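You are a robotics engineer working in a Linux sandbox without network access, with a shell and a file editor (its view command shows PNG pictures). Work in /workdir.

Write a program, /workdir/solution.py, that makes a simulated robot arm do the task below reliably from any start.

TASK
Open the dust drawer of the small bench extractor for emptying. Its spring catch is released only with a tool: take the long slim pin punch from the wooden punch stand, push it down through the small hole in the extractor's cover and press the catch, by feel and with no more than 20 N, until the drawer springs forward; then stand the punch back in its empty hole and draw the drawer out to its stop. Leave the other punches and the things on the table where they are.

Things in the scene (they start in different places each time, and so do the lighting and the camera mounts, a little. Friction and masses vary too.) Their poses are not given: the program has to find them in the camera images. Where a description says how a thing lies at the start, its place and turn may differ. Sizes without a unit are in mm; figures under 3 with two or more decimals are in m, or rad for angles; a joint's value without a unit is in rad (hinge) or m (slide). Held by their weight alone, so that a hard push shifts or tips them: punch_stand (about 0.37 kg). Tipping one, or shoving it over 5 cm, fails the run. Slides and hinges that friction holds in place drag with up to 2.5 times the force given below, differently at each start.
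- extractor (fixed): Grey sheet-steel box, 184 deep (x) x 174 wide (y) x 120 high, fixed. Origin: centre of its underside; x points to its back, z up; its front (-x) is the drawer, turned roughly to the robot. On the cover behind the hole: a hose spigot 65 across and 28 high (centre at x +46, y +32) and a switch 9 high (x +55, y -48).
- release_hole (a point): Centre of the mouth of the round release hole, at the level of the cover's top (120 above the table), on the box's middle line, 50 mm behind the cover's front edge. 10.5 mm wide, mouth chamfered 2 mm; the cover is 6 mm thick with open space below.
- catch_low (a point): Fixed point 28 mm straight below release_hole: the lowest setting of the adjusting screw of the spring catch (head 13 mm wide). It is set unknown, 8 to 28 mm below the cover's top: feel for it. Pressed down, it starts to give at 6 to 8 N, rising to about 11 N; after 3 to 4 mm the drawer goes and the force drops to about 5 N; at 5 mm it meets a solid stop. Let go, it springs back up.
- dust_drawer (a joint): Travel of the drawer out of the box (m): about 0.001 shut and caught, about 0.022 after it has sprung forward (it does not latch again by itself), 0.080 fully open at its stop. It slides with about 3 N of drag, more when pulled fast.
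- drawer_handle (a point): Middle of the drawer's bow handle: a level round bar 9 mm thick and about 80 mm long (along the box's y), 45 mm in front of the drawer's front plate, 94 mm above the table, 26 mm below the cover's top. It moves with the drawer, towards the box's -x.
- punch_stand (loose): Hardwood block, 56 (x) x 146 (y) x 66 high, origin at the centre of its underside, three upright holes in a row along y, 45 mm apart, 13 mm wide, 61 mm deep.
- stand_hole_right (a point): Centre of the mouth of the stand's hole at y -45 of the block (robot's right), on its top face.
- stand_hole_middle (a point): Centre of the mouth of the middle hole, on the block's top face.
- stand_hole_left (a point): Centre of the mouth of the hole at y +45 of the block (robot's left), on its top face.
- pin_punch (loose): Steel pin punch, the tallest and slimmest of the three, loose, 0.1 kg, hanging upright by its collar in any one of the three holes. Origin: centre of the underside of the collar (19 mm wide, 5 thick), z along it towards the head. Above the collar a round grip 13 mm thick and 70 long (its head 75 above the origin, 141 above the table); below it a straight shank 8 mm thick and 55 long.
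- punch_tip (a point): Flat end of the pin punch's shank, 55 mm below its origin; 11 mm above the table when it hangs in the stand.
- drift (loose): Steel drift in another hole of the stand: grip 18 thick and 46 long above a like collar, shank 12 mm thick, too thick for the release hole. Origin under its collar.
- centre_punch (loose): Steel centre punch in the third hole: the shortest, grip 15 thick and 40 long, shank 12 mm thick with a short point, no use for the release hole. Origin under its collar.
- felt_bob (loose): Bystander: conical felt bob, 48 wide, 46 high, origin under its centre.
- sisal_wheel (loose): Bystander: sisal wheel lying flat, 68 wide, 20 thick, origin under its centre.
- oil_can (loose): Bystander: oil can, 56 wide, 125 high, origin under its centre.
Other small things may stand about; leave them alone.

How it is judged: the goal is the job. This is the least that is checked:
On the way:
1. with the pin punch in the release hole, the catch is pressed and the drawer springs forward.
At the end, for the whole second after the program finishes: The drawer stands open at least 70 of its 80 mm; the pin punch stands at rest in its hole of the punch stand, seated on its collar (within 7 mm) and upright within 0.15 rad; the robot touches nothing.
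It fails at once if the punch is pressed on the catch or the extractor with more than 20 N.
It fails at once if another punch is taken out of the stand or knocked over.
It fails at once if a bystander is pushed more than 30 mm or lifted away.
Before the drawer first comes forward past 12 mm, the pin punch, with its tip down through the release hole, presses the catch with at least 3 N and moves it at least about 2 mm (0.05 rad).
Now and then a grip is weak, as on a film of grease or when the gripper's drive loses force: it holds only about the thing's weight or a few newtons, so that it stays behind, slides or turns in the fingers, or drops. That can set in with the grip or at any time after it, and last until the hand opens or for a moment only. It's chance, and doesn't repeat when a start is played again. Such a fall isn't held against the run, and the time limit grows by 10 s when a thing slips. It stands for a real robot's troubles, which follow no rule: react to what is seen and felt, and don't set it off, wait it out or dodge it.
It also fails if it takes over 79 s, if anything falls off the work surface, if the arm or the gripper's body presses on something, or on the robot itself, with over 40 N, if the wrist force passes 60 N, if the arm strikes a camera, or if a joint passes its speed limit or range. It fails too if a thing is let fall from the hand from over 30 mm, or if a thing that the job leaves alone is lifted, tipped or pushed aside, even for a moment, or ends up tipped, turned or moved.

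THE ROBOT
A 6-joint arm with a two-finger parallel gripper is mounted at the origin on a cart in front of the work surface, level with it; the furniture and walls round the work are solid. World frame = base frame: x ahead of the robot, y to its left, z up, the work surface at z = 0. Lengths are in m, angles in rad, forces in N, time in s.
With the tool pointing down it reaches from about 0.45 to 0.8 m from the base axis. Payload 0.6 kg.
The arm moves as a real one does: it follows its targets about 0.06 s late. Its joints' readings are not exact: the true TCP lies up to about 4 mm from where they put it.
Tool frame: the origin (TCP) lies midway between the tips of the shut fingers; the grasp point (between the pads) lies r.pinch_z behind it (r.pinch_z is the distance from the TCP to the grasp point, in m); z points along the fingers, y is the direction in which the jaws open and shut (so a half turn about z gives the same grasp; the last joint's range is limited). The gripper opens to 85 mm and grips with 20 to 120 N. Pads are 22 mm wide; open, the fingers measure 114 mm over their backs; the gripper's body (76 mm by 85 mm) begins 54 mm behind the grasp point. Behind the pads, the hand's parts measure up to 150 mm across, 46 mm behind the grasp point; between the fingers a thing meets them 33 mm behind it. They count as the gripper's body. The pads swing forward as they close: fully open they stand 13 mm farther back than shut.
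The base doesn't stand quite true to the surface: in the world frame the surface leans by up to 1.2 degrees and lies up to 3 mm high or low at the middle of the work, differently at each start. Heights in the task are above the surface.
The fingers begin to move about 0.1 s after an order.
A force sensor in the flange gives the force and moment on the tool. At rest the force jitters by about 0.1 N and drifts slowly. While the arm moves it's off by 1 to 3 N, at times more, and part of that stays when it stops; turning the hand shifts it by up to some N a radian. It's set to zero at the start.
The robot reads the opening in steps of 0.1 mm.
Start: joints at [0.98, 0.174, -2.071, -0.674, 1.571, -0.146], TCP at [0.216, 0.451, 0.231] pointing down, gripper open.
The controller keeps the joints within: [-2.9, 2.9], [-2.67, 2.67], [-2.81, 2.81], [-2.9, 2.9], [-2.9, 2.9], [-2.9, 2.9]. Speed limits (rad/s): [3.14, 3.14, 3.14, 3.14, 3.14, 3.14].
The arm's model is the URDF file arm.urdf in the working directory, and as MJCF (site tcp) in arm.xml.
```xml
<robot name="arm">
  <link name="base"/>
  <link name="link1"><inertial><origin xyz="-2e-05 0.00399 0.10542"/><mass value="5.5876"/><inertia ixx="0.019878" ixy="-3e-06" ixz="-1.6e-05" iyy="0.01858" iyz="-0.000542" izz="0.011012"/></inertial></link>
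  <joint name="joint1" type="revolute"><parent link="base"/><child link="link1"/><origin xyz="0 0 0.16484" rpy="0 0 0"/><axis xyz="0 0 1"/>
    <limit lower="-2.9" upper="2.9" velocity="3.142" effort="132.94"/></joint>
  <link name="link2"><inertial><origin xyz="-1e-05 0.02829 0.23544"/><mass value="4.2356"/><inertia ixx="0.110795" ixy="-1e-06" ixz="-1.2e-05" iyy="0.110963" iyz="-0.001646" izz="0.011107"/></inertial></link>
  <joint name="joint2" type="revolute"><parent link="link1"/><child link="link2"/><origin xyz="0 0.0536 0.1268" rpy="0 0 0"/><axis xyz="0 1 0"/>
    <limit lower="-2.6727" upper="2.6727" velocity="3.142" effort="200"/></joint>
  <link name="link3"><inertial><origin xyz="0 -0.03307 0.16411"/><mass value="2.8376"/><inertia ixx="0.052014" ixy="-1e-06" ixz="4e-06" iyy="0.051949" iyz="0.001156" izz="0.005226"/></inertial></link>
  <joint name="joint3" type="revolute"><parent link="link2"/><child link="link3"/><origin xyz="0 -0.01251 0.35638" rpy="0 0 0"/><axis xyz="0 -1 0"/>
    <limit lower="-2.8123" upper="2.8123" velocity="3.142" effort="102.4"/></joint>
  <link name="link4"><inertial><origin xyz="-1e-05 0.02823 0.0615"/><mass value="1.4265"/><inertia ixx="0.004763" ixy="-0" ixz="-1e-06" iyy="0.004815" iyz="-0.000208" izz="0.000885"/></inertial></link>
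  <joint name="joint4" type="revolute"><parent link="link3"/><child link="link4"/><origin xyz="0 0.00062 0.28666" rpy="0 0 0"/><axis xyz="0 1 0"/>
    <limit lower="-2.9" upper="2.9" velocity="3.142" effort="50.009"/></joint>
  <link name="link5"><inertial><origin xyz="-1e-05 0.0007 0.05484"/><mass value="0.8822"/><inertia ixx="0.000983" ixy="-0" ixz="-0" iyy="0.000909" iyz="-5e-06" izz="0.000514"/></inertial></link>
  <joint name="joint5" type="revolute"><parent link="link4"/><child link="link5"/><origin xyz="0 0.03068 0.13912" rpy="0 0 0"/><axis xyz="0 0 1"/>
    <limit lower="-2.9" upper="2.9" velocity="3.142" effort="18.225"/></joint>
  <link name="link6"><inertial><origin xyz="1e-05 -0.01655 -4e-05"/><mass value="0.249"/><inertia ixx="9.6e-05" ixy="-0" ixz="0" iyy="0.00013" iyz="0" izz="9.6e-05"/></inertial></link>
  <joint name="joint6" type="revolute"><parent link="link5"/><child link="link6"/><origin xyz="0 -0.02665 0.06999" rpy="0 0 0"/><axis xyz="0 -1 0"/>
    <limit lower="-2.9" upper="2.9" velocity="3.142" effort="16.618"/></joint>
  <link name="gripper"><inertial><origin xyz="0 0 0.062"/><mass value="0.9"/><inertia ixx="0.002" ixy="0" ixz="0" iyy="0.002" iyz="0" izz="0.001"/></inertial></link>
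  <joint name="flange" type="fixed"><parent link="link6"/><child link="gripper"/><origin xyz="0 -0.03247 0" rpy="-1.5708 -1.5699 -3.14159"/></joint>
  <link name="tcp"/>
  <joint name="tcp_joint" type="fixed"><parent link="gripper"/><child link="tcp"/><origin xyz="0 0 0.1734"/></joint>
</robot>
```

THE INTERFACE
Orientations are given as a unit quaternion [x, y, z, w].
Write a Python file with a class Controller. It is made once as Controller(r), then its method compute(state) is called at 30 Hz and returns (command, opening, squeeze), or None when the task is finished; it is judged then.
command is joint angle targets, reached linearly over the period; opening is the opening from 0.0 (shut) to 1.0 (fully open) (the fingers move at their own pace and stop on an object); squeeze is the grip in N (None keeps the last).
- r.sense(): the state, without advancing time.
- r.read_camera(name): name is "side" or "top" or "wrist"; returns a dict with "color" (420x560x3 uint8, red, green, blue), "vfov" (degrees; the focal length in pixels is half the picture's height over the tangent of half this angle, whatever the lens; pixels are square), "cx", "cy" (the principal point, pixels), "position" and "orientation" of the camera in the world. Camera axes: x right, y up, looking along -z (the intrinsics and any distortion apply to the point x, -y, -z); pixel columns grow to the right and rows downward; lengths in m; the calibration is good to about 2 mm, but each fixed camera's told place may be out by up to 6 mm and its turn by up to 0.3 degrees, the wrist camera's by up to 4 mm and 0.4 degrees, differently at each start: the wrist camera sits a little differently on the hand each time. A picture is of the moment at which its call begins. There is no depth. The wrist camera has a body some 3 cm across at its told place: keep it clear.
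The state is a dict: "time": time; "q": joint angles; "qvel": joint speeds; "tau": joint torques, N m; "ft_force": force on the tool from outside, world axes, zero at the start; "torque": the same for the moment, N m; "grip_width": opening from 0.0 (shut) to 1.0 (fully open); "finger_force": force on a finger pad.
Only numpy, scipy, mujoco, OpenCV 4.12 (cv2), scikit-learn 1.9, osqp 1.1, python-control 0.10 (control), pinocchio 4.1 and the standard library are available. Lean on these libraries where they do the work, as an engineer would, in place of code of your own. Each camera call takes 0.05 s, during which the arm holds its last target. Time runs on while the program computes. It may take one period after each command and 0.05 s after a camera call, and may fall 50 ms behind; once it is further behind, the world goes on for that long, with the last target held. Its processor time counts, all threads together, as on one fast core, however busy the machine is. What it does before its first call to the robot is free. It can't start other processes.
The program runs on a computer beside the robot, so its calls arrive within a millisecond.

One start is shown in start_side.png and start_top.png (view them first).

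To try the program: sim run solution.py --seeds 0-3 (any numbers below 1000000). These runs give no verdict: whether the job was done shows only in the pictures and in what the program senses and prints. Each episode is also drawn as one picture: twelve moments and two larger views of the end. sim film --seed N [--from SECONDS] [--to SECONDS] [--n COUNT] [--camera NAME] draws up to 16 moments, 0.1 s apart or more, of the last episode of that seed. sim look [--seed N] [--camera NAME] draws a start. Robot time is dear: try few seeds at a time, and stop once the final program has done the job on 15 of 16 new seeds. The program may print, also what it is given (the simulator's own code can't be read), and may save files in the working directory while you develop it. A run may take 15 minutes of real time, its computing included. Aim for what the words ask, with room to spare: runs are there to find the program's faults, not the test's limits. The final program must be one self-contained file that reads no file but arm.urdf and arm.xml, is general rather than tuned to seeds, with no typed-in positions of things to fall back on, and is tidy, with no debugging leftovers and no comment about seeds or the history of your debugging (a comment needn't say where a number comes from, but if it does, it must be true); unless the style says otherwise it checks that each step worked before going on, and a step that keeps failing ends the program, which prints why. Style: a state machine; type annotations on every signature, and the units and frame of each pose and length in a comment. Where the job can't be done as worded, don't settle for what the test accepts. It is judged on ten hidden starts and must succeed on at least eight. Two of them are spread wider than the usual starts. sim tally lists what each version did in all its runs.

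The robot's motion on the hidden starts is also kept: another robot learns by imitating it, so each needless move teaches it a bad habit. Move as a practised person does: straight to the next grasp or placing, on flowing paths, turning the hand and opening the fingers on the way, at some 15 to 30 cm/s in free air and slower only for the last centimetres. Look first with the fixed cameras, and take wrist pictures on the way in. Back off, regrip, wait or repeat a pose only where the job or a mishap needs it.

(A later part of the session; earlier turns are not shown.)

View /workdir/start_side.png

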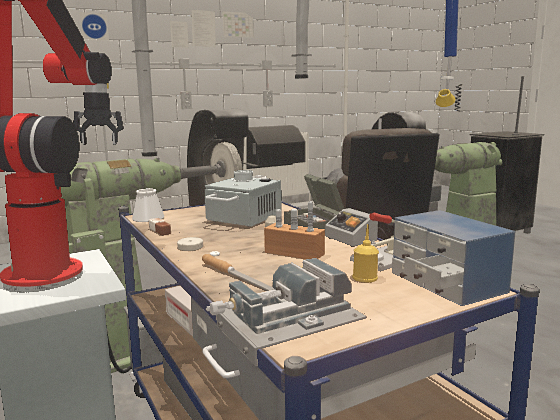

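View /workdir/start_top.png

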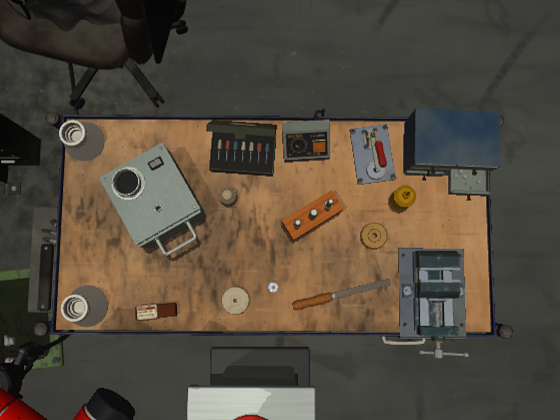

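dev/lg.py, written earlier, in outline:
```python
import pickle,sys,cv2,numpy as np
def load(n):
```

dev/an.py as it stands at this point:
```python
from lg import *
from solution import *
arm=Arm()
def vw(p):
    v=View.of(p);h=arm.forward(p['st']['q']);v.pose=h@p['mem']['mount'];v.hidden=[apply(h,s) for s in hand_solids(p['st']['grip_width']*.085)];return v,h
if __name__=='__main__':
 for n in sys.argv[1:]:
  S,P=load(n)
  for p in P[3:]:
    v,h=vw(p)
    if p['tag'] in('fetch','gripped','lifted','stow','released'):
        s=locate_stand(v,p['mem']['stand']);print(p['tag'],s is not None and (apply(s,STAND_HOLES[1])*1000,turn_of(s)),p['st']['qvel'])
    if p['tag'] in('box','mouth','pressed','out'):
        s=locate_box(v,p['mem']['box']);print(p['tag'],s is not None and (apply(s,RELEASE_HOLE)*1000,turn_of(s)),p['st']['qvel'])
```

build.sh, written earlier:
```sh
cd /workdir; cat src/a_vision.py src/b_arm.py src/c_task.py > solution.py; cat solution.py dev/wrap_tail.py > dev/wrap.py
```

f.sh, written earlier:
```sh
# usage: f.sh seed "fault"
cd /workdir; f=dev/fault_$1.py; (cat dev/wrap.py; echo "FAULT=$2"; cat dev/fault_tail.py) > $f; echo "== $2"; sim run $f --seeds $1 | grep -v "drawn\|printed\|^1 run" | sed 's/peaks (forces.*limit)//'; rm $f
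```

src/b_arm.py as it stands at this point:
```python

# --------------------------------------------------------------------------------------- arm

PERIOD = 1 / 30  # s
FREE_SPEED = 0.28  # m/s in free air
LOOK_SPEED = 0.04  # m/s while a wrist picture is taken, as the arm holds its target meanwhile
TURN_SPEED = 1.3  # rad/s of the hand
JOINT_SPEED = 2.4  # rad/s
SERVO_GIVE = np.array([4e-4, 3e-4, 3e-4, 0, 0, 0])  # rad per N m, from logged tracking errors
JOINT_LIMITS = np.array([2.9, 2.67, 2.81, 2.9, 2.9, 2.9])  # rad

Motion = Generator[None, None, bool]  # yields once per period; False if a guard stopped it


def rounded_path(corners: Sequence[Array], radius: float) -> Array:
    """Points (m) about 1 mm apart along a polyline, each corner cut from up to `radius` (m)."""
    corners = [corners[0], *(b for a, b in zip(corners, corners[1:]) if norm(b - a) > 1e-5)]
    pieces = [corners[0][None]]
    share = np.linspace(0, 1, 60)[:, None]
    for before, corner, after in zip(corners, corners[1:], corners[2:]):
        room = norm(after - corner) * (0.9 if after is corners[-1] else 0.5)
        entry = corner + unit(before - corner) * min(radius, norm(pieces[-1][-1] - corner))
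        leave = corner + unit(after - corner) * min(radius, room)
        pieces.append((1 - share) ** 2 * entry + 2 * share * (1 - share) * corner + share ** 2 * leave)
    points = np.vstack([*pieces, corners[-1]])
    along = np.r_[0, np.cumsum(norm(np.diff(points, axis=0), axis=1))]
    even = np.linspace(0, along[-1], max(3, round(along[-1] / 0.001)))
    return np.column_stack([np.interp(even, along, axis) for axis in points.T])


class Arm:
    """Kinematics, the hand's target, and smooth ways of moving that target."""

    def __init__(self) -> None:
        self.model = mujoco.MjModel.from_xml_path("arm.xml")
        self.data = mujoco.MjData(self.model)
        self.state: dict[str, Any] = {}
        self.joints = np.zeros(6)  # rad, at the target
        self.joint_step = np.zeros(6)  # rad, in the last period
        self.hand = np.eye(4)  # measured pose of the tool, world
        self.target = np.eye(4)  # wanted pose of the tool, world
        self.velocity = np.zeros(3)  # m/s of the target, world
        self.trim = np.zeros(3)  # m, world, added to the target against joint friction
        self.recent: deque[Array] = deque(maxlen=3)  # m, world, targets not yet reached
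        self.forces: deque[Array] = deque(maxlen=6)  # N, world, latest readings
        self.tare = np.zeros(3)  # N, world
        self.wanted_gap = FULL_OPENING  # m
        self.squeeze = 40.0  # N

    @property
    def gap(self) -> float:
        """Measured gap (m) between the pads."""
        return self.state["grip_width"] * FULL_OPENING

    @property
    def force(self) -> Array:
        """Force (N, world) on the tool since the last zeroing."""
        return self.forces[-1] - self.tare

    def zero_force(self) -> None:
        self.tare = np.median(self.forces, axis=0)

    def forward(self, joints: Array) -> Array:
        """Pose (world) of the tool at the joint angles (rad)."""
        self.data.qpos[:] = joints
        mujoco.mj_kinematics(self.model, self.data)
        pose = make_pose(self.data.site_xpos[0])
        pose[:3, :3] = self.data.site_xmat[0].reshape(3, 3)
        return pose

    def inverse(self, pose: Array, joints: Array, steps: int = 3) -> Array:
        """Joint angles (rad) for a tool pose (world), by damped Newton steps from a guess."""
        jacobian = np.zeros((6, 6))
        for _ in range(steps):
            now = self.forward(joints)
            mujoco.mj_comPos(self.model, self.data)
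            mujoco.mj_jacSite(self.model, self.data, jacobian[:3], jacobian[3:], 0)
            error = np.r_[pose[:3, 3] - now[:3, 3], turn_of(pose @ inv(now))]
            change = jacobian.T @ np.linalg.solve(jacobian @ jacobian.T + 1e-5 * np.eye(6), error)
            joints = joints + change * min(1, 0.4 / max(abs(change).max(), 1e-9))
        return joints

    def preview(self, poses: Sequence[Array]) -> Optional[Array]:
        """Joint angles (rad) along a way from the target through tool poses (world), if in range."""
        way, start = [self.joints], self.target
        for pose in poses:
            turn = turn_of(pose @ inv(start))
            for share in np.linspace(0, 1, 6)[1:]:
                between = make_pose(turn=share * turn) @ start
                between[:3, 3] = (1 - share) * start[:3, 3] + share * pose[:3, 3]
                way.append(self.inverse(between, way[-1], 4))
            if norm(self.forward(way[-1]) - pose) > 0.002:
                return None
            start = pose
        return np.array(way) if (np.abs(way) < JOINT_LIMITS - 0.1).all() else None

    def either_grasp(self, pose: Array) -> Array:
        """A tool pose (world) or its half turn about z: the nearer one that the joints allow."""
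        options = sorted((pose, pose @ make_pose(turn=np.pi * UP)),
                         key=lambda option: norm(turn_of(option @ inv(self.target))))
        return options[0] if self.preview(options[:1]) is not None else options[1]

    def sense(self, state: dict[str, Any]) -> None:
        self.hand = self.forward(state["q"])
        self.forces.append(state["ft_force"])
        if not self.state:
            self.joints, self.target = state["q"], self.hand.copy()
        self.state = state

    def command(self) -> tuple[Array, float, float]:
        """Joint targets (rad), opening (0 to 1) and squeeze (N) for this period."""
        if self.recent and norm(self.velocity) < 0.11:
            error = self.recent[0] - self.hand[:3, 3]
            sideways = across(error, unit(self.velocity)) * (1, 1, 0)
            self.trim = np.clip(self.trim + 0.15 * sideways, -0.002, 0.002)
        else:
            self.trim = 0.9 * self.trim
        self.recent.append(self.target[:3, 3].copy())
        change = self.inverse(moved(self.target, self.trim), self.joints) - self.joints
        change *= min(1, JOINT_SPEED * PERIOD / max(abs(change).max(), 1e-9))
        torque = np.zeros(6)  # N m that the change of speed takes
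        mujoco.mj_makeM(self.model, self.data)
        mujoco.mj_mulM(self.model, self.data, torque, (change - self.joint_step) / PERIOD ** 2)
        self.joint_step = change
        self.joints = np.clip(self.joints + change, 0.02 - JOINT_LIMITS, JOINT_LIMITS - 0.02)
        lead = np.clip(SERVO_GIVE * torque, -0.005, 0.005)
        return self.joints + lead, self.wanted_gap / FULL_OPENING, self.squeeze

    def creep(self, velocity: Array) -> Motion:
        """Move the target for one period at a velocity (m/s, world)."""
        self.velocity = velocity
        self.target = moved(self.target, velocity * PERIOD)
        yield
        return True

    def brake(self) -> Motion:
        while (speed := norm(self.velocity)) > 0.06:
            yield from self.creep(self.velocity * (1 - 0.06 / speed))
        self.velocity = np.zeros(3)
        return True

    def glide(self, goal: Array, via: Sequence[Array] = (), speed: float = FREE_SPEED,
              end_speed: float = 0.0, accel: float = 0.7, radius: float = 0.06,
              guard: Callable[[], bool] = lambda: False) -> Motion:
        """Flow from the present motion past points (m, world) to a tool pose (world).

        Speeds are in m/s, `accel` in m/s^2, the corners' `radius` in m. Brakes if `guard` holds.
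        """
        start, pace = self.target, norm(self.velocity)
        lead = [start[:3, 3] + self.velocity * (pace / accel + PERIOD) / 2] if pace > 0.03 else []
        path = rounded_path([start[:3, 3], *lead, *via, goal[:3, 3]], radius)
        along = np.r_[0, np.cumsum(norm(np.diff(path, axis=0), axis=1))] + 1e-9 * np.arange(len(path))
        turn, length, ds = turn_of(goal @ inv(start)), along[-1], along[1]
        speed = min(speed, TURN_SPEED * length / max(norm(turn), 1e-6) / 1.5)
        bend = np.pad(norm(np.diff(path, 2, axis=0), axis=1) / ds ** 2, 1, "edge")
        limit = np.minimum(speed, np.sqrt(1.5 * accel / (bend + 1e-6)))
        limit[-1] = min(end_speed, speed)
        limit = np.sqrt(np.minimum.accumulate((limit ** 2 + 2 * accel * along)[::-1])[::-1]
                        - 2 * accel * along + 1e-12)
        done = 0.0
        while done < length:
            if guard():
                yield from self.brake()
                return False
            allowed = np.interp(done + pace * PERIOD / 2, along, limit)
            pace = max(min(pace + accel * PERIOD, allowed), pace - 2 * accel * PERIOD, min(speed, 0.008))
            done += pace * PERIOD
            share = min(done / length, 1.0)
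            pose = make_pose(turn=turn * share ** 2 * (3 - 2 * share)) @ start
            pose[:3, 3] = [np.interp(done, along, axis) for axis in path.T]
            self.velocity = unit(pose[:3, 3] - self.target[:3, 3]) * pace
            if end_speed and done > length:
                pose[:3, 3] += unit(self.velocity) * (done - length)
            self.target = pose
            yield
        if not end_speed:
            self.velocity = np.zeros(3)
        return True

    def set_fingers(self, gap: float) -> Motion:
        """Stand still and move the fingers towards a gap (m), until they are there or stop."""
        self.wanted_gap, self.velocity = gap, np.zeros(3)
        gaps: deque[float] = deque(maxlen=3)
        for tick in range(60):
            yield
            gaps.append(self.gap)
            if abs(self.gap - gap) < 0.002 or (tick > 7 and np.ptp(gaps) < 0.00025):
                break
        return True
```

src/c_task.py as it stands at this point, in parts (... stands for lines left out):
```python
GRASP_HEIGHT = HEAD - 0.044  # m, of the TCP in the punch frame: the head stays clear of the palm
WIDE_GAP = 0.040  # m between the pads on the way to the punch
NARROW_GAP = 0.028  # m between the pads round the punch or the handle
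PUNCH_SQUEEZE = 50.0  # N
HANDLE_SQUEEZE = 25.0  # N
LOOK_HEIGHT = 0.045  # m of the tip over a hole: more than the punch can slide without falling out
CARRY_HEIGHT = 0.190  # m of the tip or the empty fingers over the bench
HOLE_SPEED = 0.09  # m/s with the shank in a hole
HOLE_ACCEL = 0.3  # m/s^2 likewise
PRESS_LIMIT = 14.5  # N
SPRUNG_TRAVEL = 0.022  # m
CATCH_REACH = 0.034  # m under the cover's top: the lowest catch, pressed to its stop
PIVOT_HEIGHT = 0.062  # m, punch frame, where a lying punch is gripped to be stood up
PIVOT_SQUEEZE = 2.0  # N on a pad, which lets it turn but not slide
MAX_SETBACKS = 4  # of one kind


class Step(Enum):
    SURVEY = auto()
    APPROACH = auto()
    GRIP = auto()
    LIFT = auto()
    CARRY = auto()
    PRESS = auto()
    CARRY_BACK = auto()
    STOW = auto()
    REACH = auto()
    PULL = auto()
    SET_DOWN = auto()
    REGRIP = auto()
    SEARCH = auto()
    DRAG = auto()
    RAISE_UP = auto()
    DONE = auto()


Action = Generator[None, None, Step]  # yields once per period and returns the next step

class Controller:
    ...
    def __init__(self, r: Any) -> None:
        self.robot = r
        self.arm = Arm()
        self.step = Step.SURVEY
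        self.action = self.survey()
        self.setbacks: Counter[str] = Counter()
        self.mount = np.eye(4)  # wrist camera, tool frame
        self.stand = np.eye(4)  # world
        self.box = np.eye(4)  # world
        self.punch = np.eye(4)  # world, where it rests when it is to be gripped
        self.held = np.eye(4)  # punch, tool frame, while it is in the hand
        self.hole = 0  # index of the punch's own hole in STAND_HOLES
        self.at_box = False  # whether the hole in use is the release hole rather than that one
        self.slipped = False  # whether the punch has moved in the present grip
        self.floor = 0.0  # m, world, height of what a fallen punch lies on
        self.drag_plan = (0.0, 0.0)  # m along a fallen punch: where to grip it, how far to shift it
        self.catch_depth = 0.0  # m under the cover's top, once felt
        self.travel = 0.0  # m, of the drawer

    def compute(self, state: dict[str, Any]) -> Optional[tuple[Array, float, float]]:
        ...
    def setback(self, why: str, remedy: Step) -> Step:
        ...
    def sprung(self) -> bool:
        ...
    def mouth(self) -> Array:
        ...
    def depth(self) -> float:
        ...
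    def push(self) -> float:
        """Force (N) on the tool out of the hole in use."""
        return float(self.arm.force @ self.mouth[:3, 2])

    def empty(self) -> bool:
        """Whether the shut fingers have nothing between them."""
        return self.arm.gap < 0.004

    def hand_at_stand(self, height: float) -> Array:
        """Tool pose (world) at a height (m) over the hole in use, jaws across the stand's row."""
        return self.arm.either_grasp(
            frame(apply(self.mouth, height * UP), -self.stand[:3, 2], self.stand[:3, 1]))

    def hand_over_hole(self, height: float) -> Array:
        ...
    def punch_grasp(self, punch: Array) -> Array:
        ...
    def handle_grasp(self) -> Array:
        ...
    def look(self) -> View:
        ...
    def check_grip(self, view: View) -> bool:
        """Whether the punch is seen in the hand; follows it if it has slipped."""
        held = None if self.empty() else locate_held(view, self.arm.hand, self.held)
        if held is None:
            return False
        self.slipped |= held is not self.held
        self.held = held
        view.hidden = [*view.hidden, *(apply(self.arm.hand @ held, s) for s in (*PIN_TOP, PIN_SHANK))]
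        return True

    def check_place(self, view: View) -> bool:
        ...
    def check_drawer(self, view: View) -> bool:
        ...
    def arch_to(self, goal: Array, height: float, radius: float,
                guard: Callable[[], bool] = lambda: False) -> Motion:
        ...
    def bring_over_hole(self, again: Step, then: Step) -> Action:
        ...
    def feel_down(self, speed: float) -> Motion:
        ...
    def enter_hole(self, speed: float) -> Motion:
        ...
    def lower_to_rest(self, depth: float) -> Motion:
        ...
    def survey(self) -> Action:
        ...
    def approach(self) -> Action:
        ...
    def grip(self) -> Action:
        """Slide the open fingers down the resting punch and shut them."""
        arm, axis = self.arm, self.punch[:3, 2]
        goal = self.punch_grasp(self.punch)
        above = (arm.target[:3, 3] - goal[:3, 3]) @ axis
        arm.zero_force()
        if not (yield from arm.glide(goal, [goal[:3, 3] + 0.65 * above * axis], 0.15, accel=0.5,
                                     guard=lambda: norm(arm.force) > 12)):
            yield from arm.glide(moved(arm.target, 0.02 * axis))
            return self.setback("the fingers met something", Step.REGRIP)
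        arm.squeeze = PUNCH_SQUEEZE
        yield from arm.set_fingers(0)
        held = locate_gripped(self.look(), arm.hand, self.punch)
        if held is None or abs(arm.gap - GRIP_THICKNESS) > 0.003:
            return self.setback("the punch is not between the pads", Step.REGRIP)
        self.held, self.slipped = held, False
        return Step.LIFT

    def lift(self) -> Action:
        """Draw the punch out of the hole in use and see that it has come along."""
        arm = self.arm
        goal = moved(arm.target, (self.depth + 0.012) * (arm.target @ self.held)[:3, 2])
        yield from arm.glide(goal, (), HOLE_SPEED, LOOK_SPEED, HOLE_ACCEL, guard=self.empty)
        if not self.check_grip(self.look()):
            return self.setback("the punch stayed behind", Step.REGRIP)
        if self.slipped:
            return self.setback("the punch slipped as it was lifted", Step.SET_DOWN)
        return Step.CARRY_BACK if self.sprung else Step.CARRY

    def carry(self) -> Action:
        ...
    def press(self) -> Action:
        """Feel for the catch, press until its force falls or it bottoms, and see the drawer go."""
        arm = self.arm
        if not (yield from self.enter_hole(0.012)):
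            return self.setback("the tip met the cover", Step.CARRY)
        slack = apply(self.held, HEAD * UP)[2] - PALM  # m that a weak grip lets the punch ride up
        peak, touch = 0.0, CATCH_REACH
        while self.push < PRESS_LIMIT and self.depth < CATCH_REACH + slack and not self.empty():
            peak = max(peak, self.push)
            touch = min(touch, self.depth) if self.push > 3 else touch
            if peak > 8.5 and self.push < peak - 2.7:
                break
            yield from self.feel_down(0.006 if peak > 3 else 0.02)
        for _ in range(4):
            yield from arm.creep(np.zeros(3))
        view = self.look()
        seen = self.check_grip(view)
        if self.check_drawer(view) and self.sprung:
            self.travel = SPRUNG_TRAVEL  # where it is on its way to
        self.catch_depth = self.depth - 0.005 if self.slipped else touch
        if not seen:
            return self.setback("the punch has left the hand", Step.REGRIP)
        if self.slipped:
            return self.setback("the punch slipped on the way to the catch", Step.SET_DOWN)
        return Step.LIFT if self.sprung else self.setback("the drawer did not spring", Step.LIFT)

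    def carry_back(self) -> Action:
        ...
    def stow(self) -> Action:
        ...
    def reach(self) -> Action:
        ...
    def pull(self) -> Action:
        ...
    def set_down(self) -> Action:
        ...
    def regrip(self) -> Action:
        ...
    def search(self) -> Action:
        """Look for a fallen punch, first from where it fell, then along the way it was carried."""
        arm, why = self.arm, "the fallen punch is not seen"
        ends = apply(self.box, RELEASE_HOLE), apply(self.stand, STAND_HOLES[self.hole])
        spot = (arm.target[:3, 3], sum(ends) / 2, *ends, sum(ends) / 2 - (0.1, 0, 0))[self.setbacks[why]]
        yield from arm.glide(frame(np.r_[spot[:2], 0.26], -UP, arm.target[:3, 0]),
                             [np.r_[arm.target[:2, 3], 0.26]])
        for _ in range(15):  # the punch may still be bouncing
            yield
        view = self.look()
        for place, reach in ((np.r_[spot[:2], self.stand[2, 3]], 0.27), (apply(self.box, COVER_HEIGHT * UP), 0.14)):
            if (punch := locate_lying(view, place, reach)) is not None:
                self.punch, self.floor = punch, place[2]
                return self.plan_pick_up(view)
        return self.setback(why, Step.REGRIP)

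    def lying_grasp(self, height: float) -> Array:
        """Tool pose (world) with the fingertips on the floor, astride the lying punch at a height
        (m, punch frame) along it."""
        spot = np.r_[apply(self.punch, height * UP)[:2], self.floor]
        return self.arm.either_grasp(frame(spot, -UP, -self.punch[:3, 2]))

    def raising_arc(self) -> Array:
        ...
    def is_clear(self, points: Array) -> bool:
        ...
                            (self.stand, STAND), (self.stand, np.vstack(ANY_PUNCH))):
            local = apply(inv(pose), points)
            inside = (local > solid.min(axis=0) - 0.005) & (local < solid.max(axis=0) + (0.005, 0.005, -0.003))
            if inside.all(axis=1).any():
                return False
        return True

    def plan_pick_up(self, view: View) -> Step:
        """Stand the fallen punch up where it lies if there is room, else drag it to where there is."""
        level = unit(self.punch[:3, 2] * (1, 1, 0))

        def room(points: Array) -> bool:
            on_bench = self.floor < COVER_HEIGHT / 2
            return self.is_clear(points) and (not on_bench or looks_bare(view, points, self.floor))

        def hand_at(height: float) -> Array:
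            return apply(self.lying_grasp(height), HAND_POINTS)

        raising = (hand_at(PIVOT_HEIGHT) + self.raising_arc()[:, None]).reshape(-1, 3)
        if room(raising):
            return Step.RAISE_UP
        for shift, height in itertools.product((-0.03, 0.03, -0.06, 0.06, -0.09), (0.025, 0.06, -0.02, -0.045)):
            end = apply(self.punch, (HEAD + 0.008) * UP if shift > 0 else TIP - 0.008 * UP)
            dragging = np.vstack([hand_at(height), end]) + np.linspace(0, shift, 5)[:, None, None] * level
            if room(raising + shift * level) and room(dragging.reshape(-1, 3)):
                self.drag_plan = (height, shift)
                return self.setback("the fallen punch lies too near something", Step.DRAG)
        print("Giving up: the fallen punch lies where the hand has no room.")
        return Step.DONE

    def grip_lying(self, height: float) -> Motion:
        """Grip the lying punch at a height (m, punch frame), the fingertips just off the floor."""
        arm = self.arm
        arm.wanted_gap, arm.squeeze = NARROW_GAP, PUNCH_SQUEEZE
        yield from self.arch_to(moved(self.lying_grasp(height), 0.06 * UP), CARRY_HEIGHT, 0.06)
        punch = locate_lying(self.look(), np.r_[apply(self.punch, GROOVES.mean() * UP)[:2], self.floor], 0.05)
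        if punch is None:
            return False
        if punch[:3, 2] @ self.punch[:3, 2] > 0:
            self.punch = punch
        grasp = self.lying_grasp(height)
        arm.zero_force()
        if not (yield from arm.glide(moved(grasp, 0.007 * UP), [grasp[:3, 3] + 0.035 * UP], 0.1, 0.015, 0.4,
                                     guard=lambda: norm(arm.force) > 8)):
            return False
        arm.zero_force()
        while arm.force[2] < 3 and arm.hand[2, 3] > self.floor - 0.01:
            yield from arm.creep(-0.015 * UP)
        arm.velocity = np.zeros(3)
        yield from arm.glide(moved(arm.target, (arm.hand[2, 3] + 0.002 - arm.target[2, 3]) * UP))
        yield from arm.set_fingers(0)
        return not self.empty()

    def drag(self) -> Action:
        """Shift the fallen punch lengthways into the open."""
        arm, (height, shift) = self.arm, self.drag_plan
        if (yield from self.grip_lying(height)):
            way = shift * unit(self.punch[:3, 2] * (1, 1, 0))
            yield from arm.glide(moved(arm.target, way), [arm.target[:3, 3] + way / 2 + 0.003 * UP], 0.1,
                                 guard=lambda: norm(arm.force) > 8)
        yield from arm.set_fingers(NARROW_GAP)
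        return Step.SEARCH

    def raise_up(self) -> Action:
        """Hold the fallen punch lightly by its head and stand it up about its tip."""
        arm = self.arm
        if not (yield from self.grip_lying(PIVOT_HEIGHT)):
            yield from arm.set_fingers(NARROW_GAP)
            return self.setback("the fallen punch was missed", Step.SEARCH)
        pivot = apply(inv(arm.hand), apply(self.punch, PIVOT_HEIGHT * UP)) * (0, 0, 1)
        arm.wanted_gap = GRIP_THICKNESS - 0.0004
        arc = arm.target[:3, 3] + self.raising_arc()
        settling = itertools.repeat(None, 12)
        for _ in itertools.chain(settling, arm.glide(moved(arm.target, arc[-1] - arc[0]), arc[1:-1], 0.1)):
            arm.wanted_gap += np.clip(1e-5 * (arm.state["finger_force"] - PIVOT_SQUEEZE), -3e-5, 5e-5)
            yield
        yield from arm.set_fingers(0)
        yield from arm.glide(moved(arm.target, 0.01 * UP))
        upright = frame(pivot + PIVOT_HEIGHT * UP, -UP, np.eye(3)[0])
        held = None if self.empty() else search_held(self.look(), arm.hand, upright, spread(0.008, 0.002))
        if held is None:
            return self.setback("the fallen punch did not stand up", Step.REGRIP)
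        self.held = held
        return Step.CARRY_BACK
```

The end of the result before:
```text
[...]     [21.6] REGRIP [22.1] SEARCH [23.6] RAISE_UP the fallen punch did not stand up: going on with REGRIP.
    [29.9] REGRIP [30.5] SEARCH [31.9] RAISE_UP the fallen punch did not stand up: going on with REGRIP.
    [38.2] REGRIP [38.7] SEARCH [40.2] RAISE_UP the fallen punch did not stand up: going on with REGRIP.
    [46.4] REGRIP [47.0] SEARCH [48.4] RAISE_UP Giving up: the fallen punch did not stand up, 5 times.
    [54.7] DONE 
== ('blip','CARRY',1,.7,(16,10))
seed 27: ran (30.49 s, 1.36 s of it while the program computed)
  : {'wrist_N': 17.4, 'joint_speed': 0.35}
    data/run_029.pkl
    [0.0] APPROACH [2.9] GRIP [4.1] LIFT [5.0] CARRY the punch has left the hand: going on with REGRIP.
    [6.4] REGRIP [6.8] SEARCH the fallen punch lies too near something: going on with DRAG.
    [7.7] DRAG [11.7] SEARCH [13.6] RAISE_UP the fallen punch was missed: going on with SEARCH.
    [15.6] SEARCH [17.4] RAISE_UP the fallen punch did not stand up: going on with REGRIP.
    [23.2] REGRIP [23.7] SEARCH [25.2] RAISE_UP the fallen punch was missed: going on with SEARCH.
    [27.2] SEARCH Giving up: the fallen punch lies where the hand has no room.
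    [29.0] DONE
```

```bash
cd /workdir; python - <<'E'
import sys; sys.path.insert(0,'dev')
from lg import *
ims=[]
for n,idx in ((26,[-1]),(27,range(7,14)),(28,range(10,14)),(29,range(7,15))):
  S,P=load(n)
  for i in idx:
    p=P[i];im=p['color'].copy();cv2.putText(im,f"{n} {p['tag']} {p['st']['time']:.1f}",(5,20),0,.7,(0,255,0),2);ims.append(im)
grid([cv2.resize(i,None,fx=.85,fy=.85,interpolation=cv2.INTER_AREA) for i in ims],4)
S,P=load(27)
for p in P[10:20]: print(p['tag'],(p['mem']['held'][[0,2,0],[3,3,2]]*1000).round(1))
for n,a,b in ((28,17.5,21.7),(29,19,23.3)):
  S,P=load(n)
  print([(int(s['hand'][2,3]*1000),round(s['finger_force'],1),round(s['grip_width']*85,1),round(float(s['ft_force'][2]-s['tare'][2]),1)) for s in S if a<s['time']<b][::3])
E
```

View /workdir/dev/m0.png

```text
search [-0.9 31.2 -4.2]
grip_lying [-0.9 31.2 -4.2]
raise_up [-0.9 31.2 -4.2]
bring_over_hole [   6.4   61.9 -179. ]
stow [   3.7   62.9 -141.5]
regrip [   3.7   62.9 -141.5]
grip [   3.7   62.9 -141.5]
lift [-0.2 31.  -6.1]
regrip [-0.  35.7 -8.1]
grip [-0.  35.7 -8.1]
[(7, 0.0, 28.0, -1.2), (3, 0.0, 28.0, -0.3), (2, 0.0, 28.0, 0.3), (0, 0.0, 28.0, -0.0), (0, 0.0, 28.0, -0.1), (-1, 0.0, 28.0, -0.1), (-3, 4.5, 28.0, 8.6), (-3, 0.0, 28.0, 0.1), (-2, 0.0, 28.0, -0.4), (-2, 0.0, 24.5, -0.0), (-2, 52.7, 10.6, 0.2), (-2, 50.8, 10.6, -1.3), (-2, 8.8, 12.4, -1.1), (-1, 1.7, 12.8, -0.5), (-1, 0.7, 12.8, -0.5), (-1, 0.8, 12.8, -0.5), (1, 1.2, 12.8, -1.4), (12, 1.6, 12.8, -0.7), (21, 1.8, 12.8, -1.6), (31, 1.9, 12.8, -1.9), (40, 2.0, 12.8, -0.2), (49, 2.0, 12.8, -0.6), (58, 2.0, 12.8, -1.6), (66, 1.9, 12.8, -2.0), (74, 1.9, 12.8, -1.4), (81, 1.9, 12.8, -0.8), (88, 1.9, 12.8, -0.0), (94, 1.9, 12.8, 0.1), (100, 1.9, 12.8, -1.6), (104, 1.9, 12.8, -0.9), (108, 1.9, 12.8, -0.5), (111, 1.9, 12.8, -1.3), (114, 1.9, 12.8, -0.8), (115, 2.0, 12.8, -1.2), (115, 2.0, 12.8, -0.6), (115, 2.0, 12.8, -0.8), (116, 51.9, 10.3, -0.5), (116, 49.7, 10.3, -0.9), (115, 49.7, 10.3, -1.0), (118, 49.7, 10.3, -2.6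), (124, 49.7, 10.3, 0.7)]
[(43, 0.0, 28.0, 0.4), (33, 0.0, 28.0, 1.7), (22, 0.0, 28.0, 1.0), (13, 0.0, 28.0, 1.0), (7, 0.1, 28.0, 0.7), (5, 0.1, 28.0, 0.7), (3, 0.0, 28.0, 0.5), (2, 3.2, 28.0, 6.7), (3, 0.0, 28.0, -1.0), (3, 0.0, 28.0, -0.9), (4, 0.0, 24.5, -0.0), (4, 52.5, 10.6, 2.6), (4, 50.7, 10.6, 1.2), (4, 8.8, 12.4, -0.2), (4, 1.7, 12.8, -0.3), (4, 0.7, 12.8, -0.7), (4, 0.8, 12.8, -0.7), (8, 1.2, 12.8, -1.7), (18, 1.6, 12.8, -0.7), (27, 1.8, 12.8, -1.5), (37, 1.9, 12.8, -1.2), (47, 1.9, 12.8, -1.5), (56, 1.9, 12.8, -1.3), (64, 1.9, 12.8, -1.3), (73, 1.9, 12.8, -1.1), (80, 1.9, 12.8, -0.8), (88, 1.9, 12.8, -0.9), (94, 2.0, 12.8, -0.4), (100, 1.9, 12.8, -0.5), (106, 1.9, 12.8, -0.9), (110, 1.9, 12.8, -1.1), (114, 1.9, 12.8, -1.0), (117, 1.9, 12.8, -1.4), (119, 1.9, 12.8, -0.6), (120, 2.0, 12.8, -2.3), (121, 2.0, 12.8, -1.1), (121, 2.0, 12.8, -1.7), (121, 51.9, 10.3, -1.7), (121, 49.7, 10.3, -1.2), (121, 49.7, 10.3, -1.6), (125, 49.7, 10.3, -3.0), (131, 49.8, 10.3, 0.3)]
```

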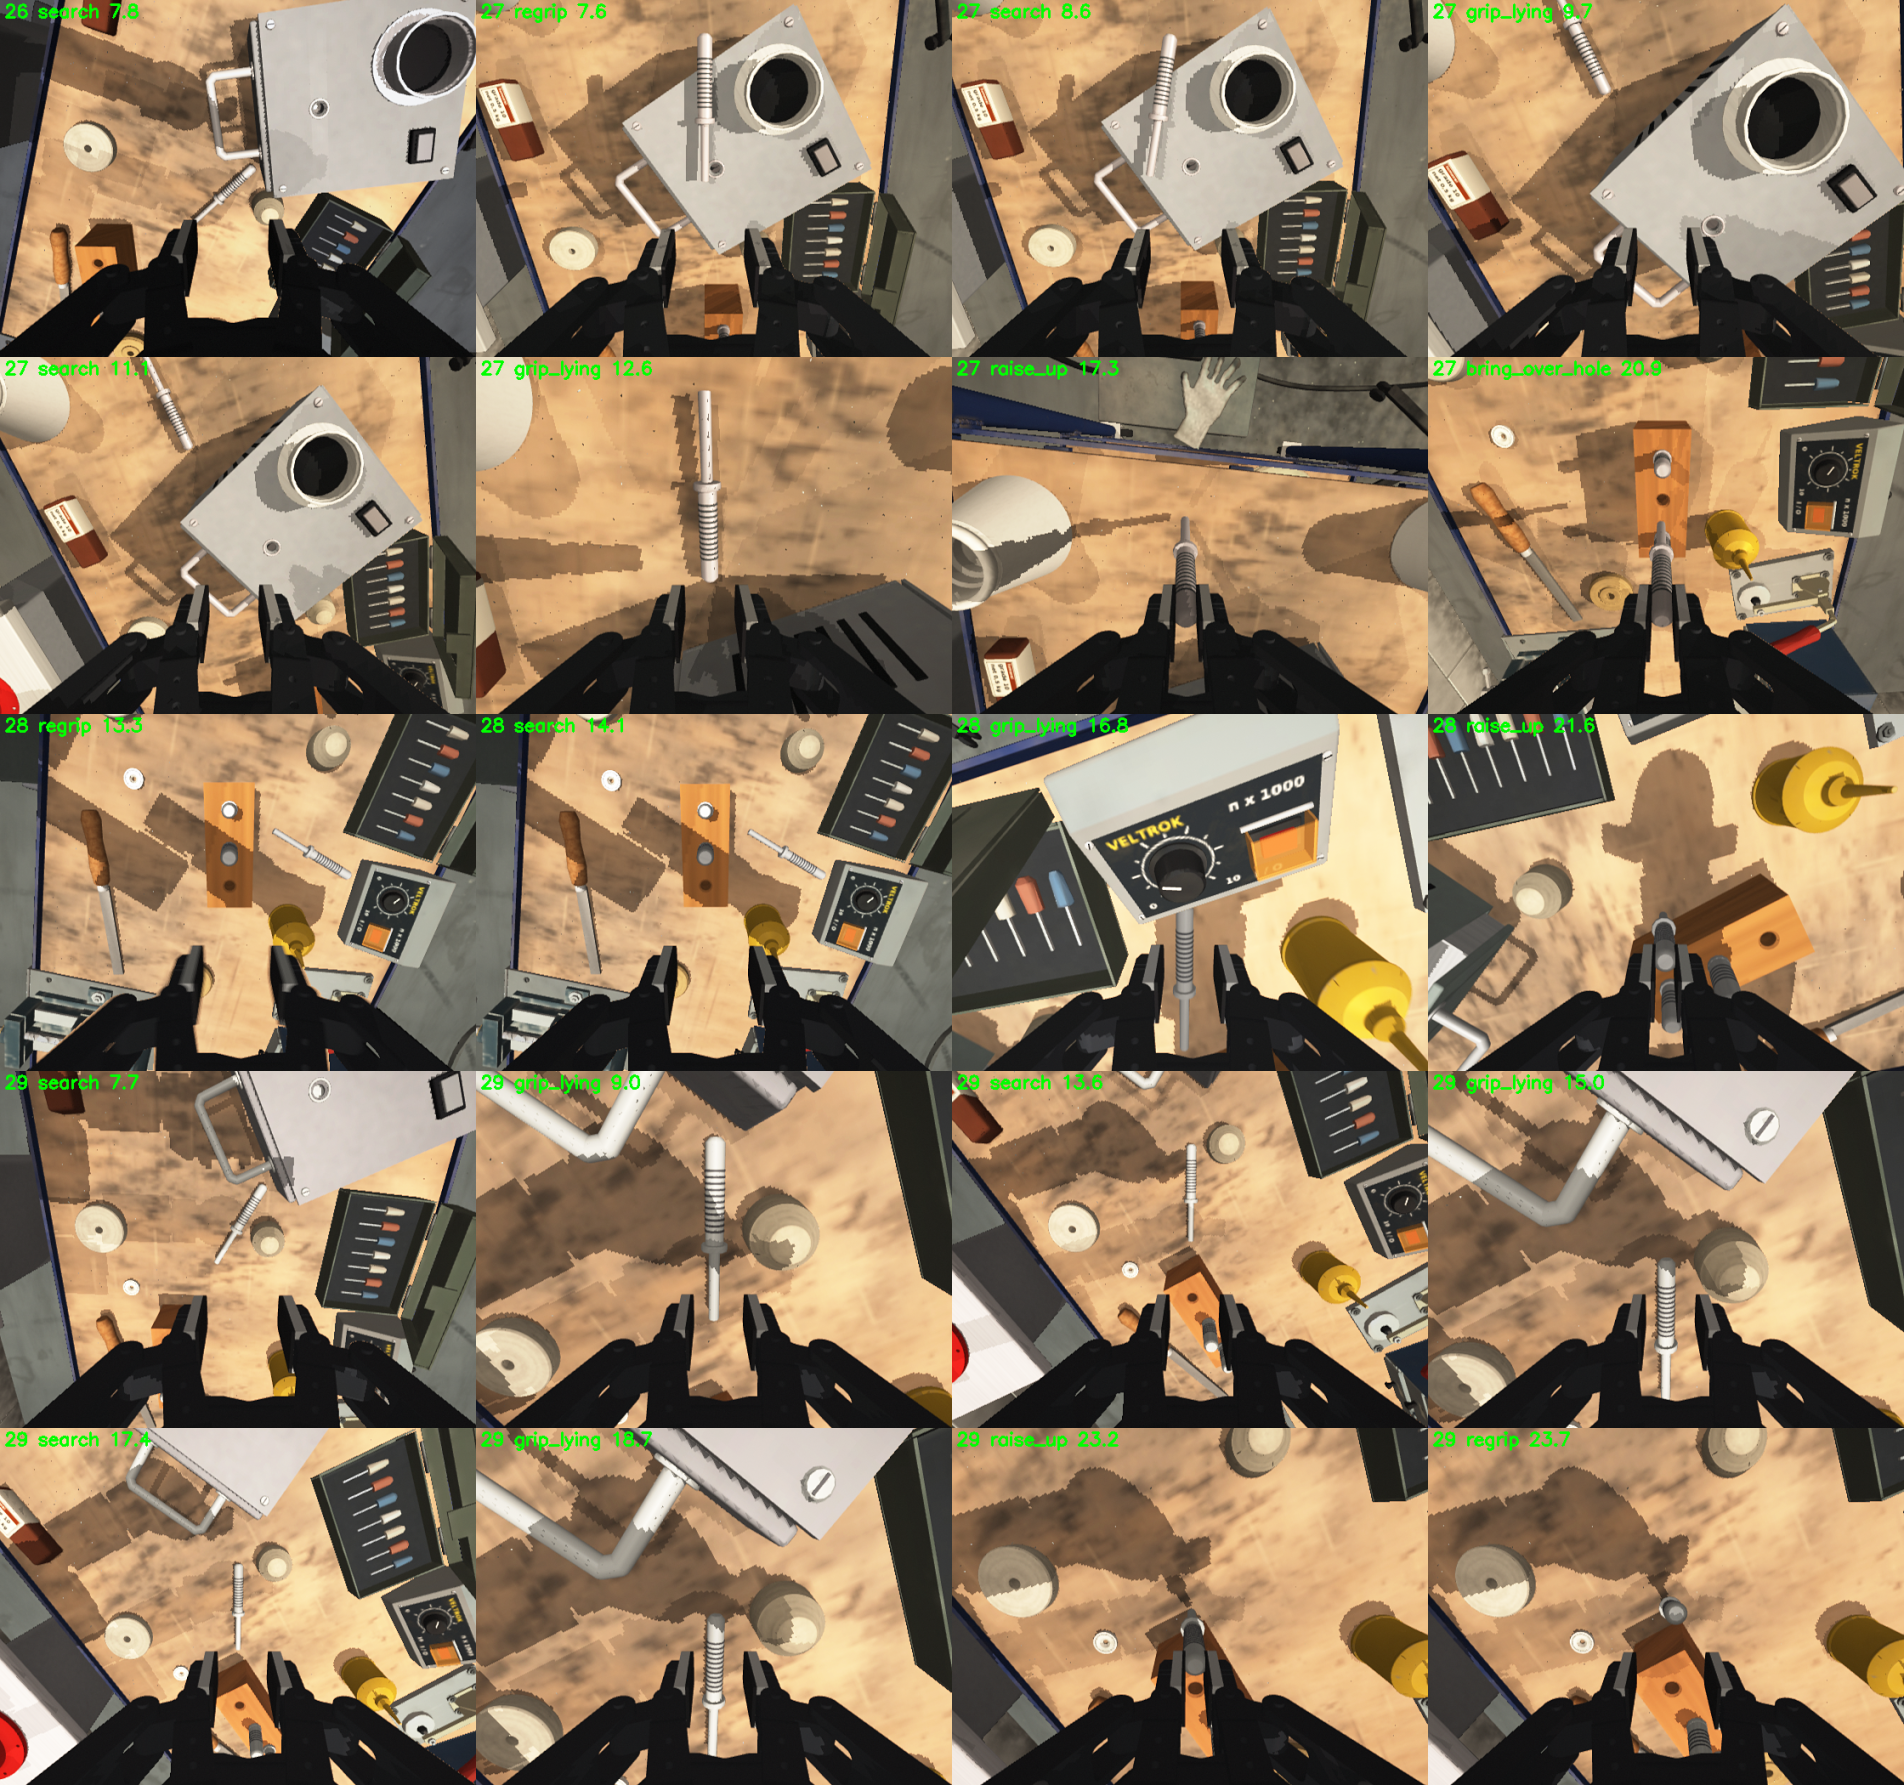

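```bash
cd /workdir; python - <<'E'
import sys; sys.path.insert(0,'dev')
from an import *
S,P=load(27)
grid([cv2.resize(p['color'][130:400,190:370],None,fx=1.7,fy=1.7) for p in P[14:20]],6)
print([(p['tag'],round(p['st']['time'],1)) for p in P[14:20]])
print([(int(s['hand'][2,3]*1000),round(s['finger_force'],1),round(s['grip_width']*85,1),round(float(s['ft_force'][2]-s['tare'][2]),1)) for s in S if 23.8<s['time']<25.5][::2])
E
```

View /workdir/dev/m0.png

```text
[('stow', 22.8), ('regrip', 23.3), ('grip', 24.3), ('lift', 25.3), ('regrip', 27.8), ('grip', 28.4)]
[(96, 0.0, 40.1, -0.1), (95, 0.0, 40.1, 0.1), (95, 0.0, 40.1, 0.4), (95, 0.0, 36.5, 0.5), (95, 0.0, 26.8, 0.6), (95, 0.0, 16.8, 0.7), (95, 49.2, 11.6, 0.2), (95, 49.5, 11.6, -0.3), (95, 49.5, 11.6, -0.6), (95, 49.5, 11.6, -1.6), (98, 49.5, 11.6, -1.6), (102, 8.9, 12.7, -1.2), (108, 6.4, 12.7, -1.6), (115, 50.0, 11.6, -1.4), (121, 50.0, 11.6, -0.9), (127, 50.0, 11.6, -1.1), (133, 50.0, 11.6, -0.6), (139, 50.0, 11.6, -0.6), (144, 50.0, 11.6, -0.4), (150, 50.0, 11.6, -1.6), (156, 50.0, 11.6, -0.9), (160, 50.0, 11.6, -0.5), (163, 50.1, 11.6, 1.0), (160, 50.1, 11.6, -2.1)]
```

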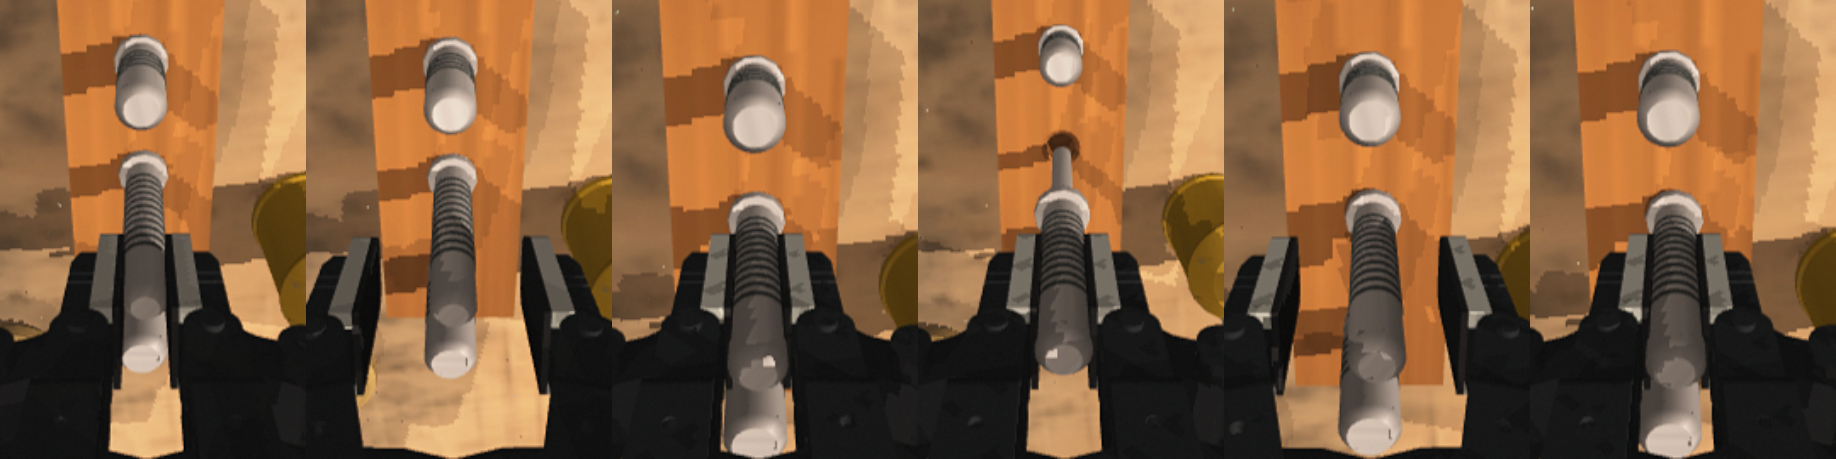

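```bash
cd /workdir; python - <<'E'
s=open('src/b_arm.py').read()
a=s.index("    def preview(");b=s.index("    def sense(")
s=s[:a]+'''    def wrist_at(self, pose: Array) -> float:
        """About the last joint's angle (rad) after the shorter turn to a downward pose (world)."""
        swing = math.atan2(pose[1, 3], pose[0, 3]) - math.atan2(self.target[1, 3], self.target[0, 3])
        return float(self.joints[5] + swing - turn_of(pose @ inv(self.target))[2])

    def either_grasp(self, pose: Array) -> Array:
        """A tool pose (world) or its half turn about z: the nearer one that the wrist allows."""
        near, far = sorted((pose, pose @ HALF_TURN),
                           key=lambda option: norm(turn_of(option @ inv(self.target))))
        return near if abs(self.wrist_at(near)) < WRIST_RANGE else far

    def facing_grasp(self, pose: Array) -> Array:
        """A tool pose (world) if the wrist allows it either way round, else its half turn."""
        allowed = abs(math.remainder(self.wrist_at(pose), 2 * math.pi)) < WRIST_RANGE
        return pose if allowed else pose @ HALF_TURN

'''+s[b:]
s=s.replace("2.9, 2.9, 2.9])  # rad\n","2.9, 2.9, 2.9])  # rad\nWRIST_RANGE = 2.75  # rad of the last joint that goals may use\nHALF_TURN = make_pose(turn=np.pi * UP)\n")
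s=s.replace('''        speed = min(speed, TURN_SPEED''','''        if abs(self.wrist_at(goal)) > JOINT_LIMITS[5] and abs(turn[2]) > 0.5:
            turn -= 2 * np.pi * unit(turn)
        speed = min(speed, TURN_SPEED''')
s=s.replace("joints: Array, steps: int = 3)","joints: Array)").replace("for _ in range(steps):","for _ in range(3):")
open('src/b_arm.py','w').write(s)

s=open('src/c_task.py').read()
s=s.replace("PIVOT_HEIGHT = 0.062","PIVOT_HEIGHT = 0.055")
s=s.replace("    DRAG = auto()","    INSPECT = auto()\n    DRAG = auto()")
s=s.replace('''    def hand_at_stand(''','''    def weak(self) -> bool:
        """Whether the grip is felt to have gone or lost its force."""
        return self.empty() or self.arm.state["finger_force"] < self.arm.squeeze / 2

    def hand_at_stand(''')
s=s.replace("self.slipped |= held is not self.held","self.slipped |= held is not self.held or self.weak()")
s=s.replace("# whether the punch has moved in the present grip","# whether the present grip has been found wanting")
s=s.replace("        self.held, self.slipped = held, False\n","        if self.weak():\n            return self.setback(\"the grip is weak\", Step.REGRIP)\n        self.held, self.slipped = held, False\n")
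s=s.replace("        yield from arm.glide(goal, (), HOLE_SPEED, LOOK_SPEED, HOLE_ACCEL, guard=self.empty)","        lifted = yield from arm.glide(goal, (), HOLE_SPEED, LOOK_SPEED, HOLE_ACCEL, guard=self.weak)")
s=s.replace('''Step.SET_DOWN)
        return Step.CARRY_BACK if self.sprung''','''Step.SET_DOWN)
        if not lifted:
            return self.setback("the grip faltered", Step.LIFT)
        return Step.CARRY_BACK if self.sprung''')
s=s.replace("                return self.plan_pick_up(view)\n","                return Step.INSPECT\n")
s=s.replace('''        return self.arm.either_grasp(frame(spot, -UP, -self.punch[:3, 2]))
''','''        return self.arm.facing_grasp(frame(spot, -UP, -self.punch[:3, 2]))

    def find_lying(self, view: View) -> bool:
        """Whether the fallen punch is seen about where it lay; updates its pose."""
        punch = locate_lying(view, np.r_[apply(self.punch, GROOVES.mean() * UP)[:2], self.floor], 0.07)
        if punch is not None and punch[:3, 2] @ self.punch[:3, 2] > 0.7:
            self.punch = punch
        return punch is not None
''')
s=s.replace("(m, punch frame) along it.\"\"\"","(m, punch frame) along it, the camera over its tip if the wrist allows.\"\"\"")
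s=s.replace('''    def plan_pick_up(self, view: View) -> Step:
        """Stand the fallen punch up where it lies if there is room, else drag it to where there is."""
''','''    def inspect(self) -> Action:
        """Look round the fallen punch for room to stand it up, where it lies or dragged a little."""
        over = self.lying_grasp(0)
        over[:3, 3] = np.r_[over[:2, 3] - 0.04 * over[:2, 0], max(CARRY_HEIGHT, self.floor + 0.1)]
        if not REACH[0] < norm(self.punch[:2, 3]) < REACH[1]:
            print("Giving up: the fallen punch lies out of reach.")
            return Step.DONE
        yield from self.arm.glide(over)
        view = self.look()
        if not self.find_lying(view):
            return self.setback("the fallen punch has rolled away", Step.SEARCH)
''')
a=s.index("        punch = locate_lying(self.look(), np.r_[apply");b=s.index("        grasp = self.lying_grasp(height)\n        arm.zero")
s=s[:a]+"        if not self.find_lying(self.look()):\n            return False\n"+s[b:]
s=s.replace("MAX_SETBACKS =","REACH = (0.38, 0.8)  # m from the base's axis, hand pointing down\nMAX_SETBACKS =",1)
s=s.replace('''                                 guard=lambda: norm(arm.force) > 8)
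        yield from arm.set_fingers(NARROW_GAP)
        return Step.SEARCH
''','''                                 guard=lambda: norm(arm.force) > 8)
            self.punch = moved(self.punch, way)
        yield from arm.set_fingers(NARROW_GAP)
        return Step.INSPECT
''')
s=s.replace("        yield from self.arm.glide(over)\n","        yield from self.arm.glide(over, [np.r_[self.arm.target[:2, 3], max(over[2, 3], self.arm.target[2, 3])]])\n")
s=s.replace('"the fallen punch was missed", Step.SEARCH','"the fallen punch was missed", Step.INSPECT')
open('src/c_task.py','w').write(s)
E
sh dev/build.sh; sh dev/f.sh 24 "('blip','CARRY',1,.9,(16,10))"; sh dev/f.sh 26 "('blip','CARRY_BACK',1,1.1,(16,10))"; sh dev/f.sh 27 "('blip','CARRY',1,.7,(16,10))";  sh dev/f.sh 28 "('blip','CARRY_BACK',1,.4,(16,10))"
```

```text
== ('blip','CARRY',1,.9,(16,10))
seed 24: ran (53.39 s, 1.16 s of it while the program computed)
  : {'wrist_N': 18.33, 'joint_speed': 0.73}
    data/run_030.pkl
    [0.0] APPROACH [2.8] GRIP [4.0] LIFT [5.0] CARRY the punch has left the hand: going on with REGRIP.
    [6.6] REGRIP [7.0] SEARCH [7.9] INSPECT the fallen punch lies too near something: going on with DRAG.
    [12.8] DRAG [15.9] INSPECT [17.0] RAISE_UP the fallen punch did not stand up: going on with REGRIP.
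    [22.3] REGRIP [22.7] SEARCH [24.1] INSPECT [25.1] RAISE_UP [30.4] CARRY_BACK [32.4] STOW [34.3] REGRIP [34.5] GRIP [35.5] LIFT [36.5] CARRY [38.6] PRESS [42.0] LIFT [42.7] CARRY_BACK [44.8] STOW [47.0] REACH [48.9] PULL Done: the punch is stowed and the drawer is 80 mm open.
    [52.0] DONE 
== ('blip','CARRY_BACK',1,1.1,(16,10))
seed 26: ran (22.2 s, 0.75 s of it while the program computed)
  : {'wrist_N': 11.17, 'joint_speed': 0.42}
    data/run_031.pkl
    [0.0] APPROACH [3.1] GRIP [4.3] LIFT [5.3] CARRY [7.4] PRESS the punch slipped on the way to the catch: going on with SET_DOWN.
    [12.1] SET_DOWN [12.4] REGRIP [12.8] GRIP the punch is not between the pads: going on with REGRIP.
    [13.8] REGRIP [14.2] GRIP [15.4] LIFT [15.7] CARRY_BACK the punch has left the hand: going on with REGRIP.
    [17.4] REGRIP [17.9] SEARCH [18.9] INSPECT Giving up: the fallen punch lies where the hand has no room.
    [20.8] DONE 
== ('blip','CARRY',1,.7,(16,10))
seed 27: ran (13.63 s, 0.22 s of it while the program computed)
  : {'wrist_N': 3.14, 'joint_speed': 0.41}
    data/run_032.pkl
    [0.0] APPROACH [2.9] GRIP [4.1] LIFT [5.0] CARRY the punch has left the hand: going on with REGRIP.
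    [6.4] REGRIP [6.8] SEARCH [7.7] INSPECT Giving up: the fallen punch lies where the hand has no room.
    [12.2] DONE 
== ('blip','CARRY_BACK',1,.4,(16,10))
seed 28: ran (20.71 s, 0.28 s of it while the program computed)
  : {'wrist_N': 9.58, 'joint_speed': 0.41}
    data/run_033.pkl
    [0.0] APPROACH [2.9] GRIP [4.0] LIFT [5.0] CARRY [6.9] PRESS [10.9] LIFT [11.7] CARRY_BACK the punch has left the hand: going on with REGRIP.
    [12.7] REGRIP [13.2] SEARCH [14.0] INSPECT Giving up: the fallen punch lies where the hand has no room.
    [19.3] DONE
```

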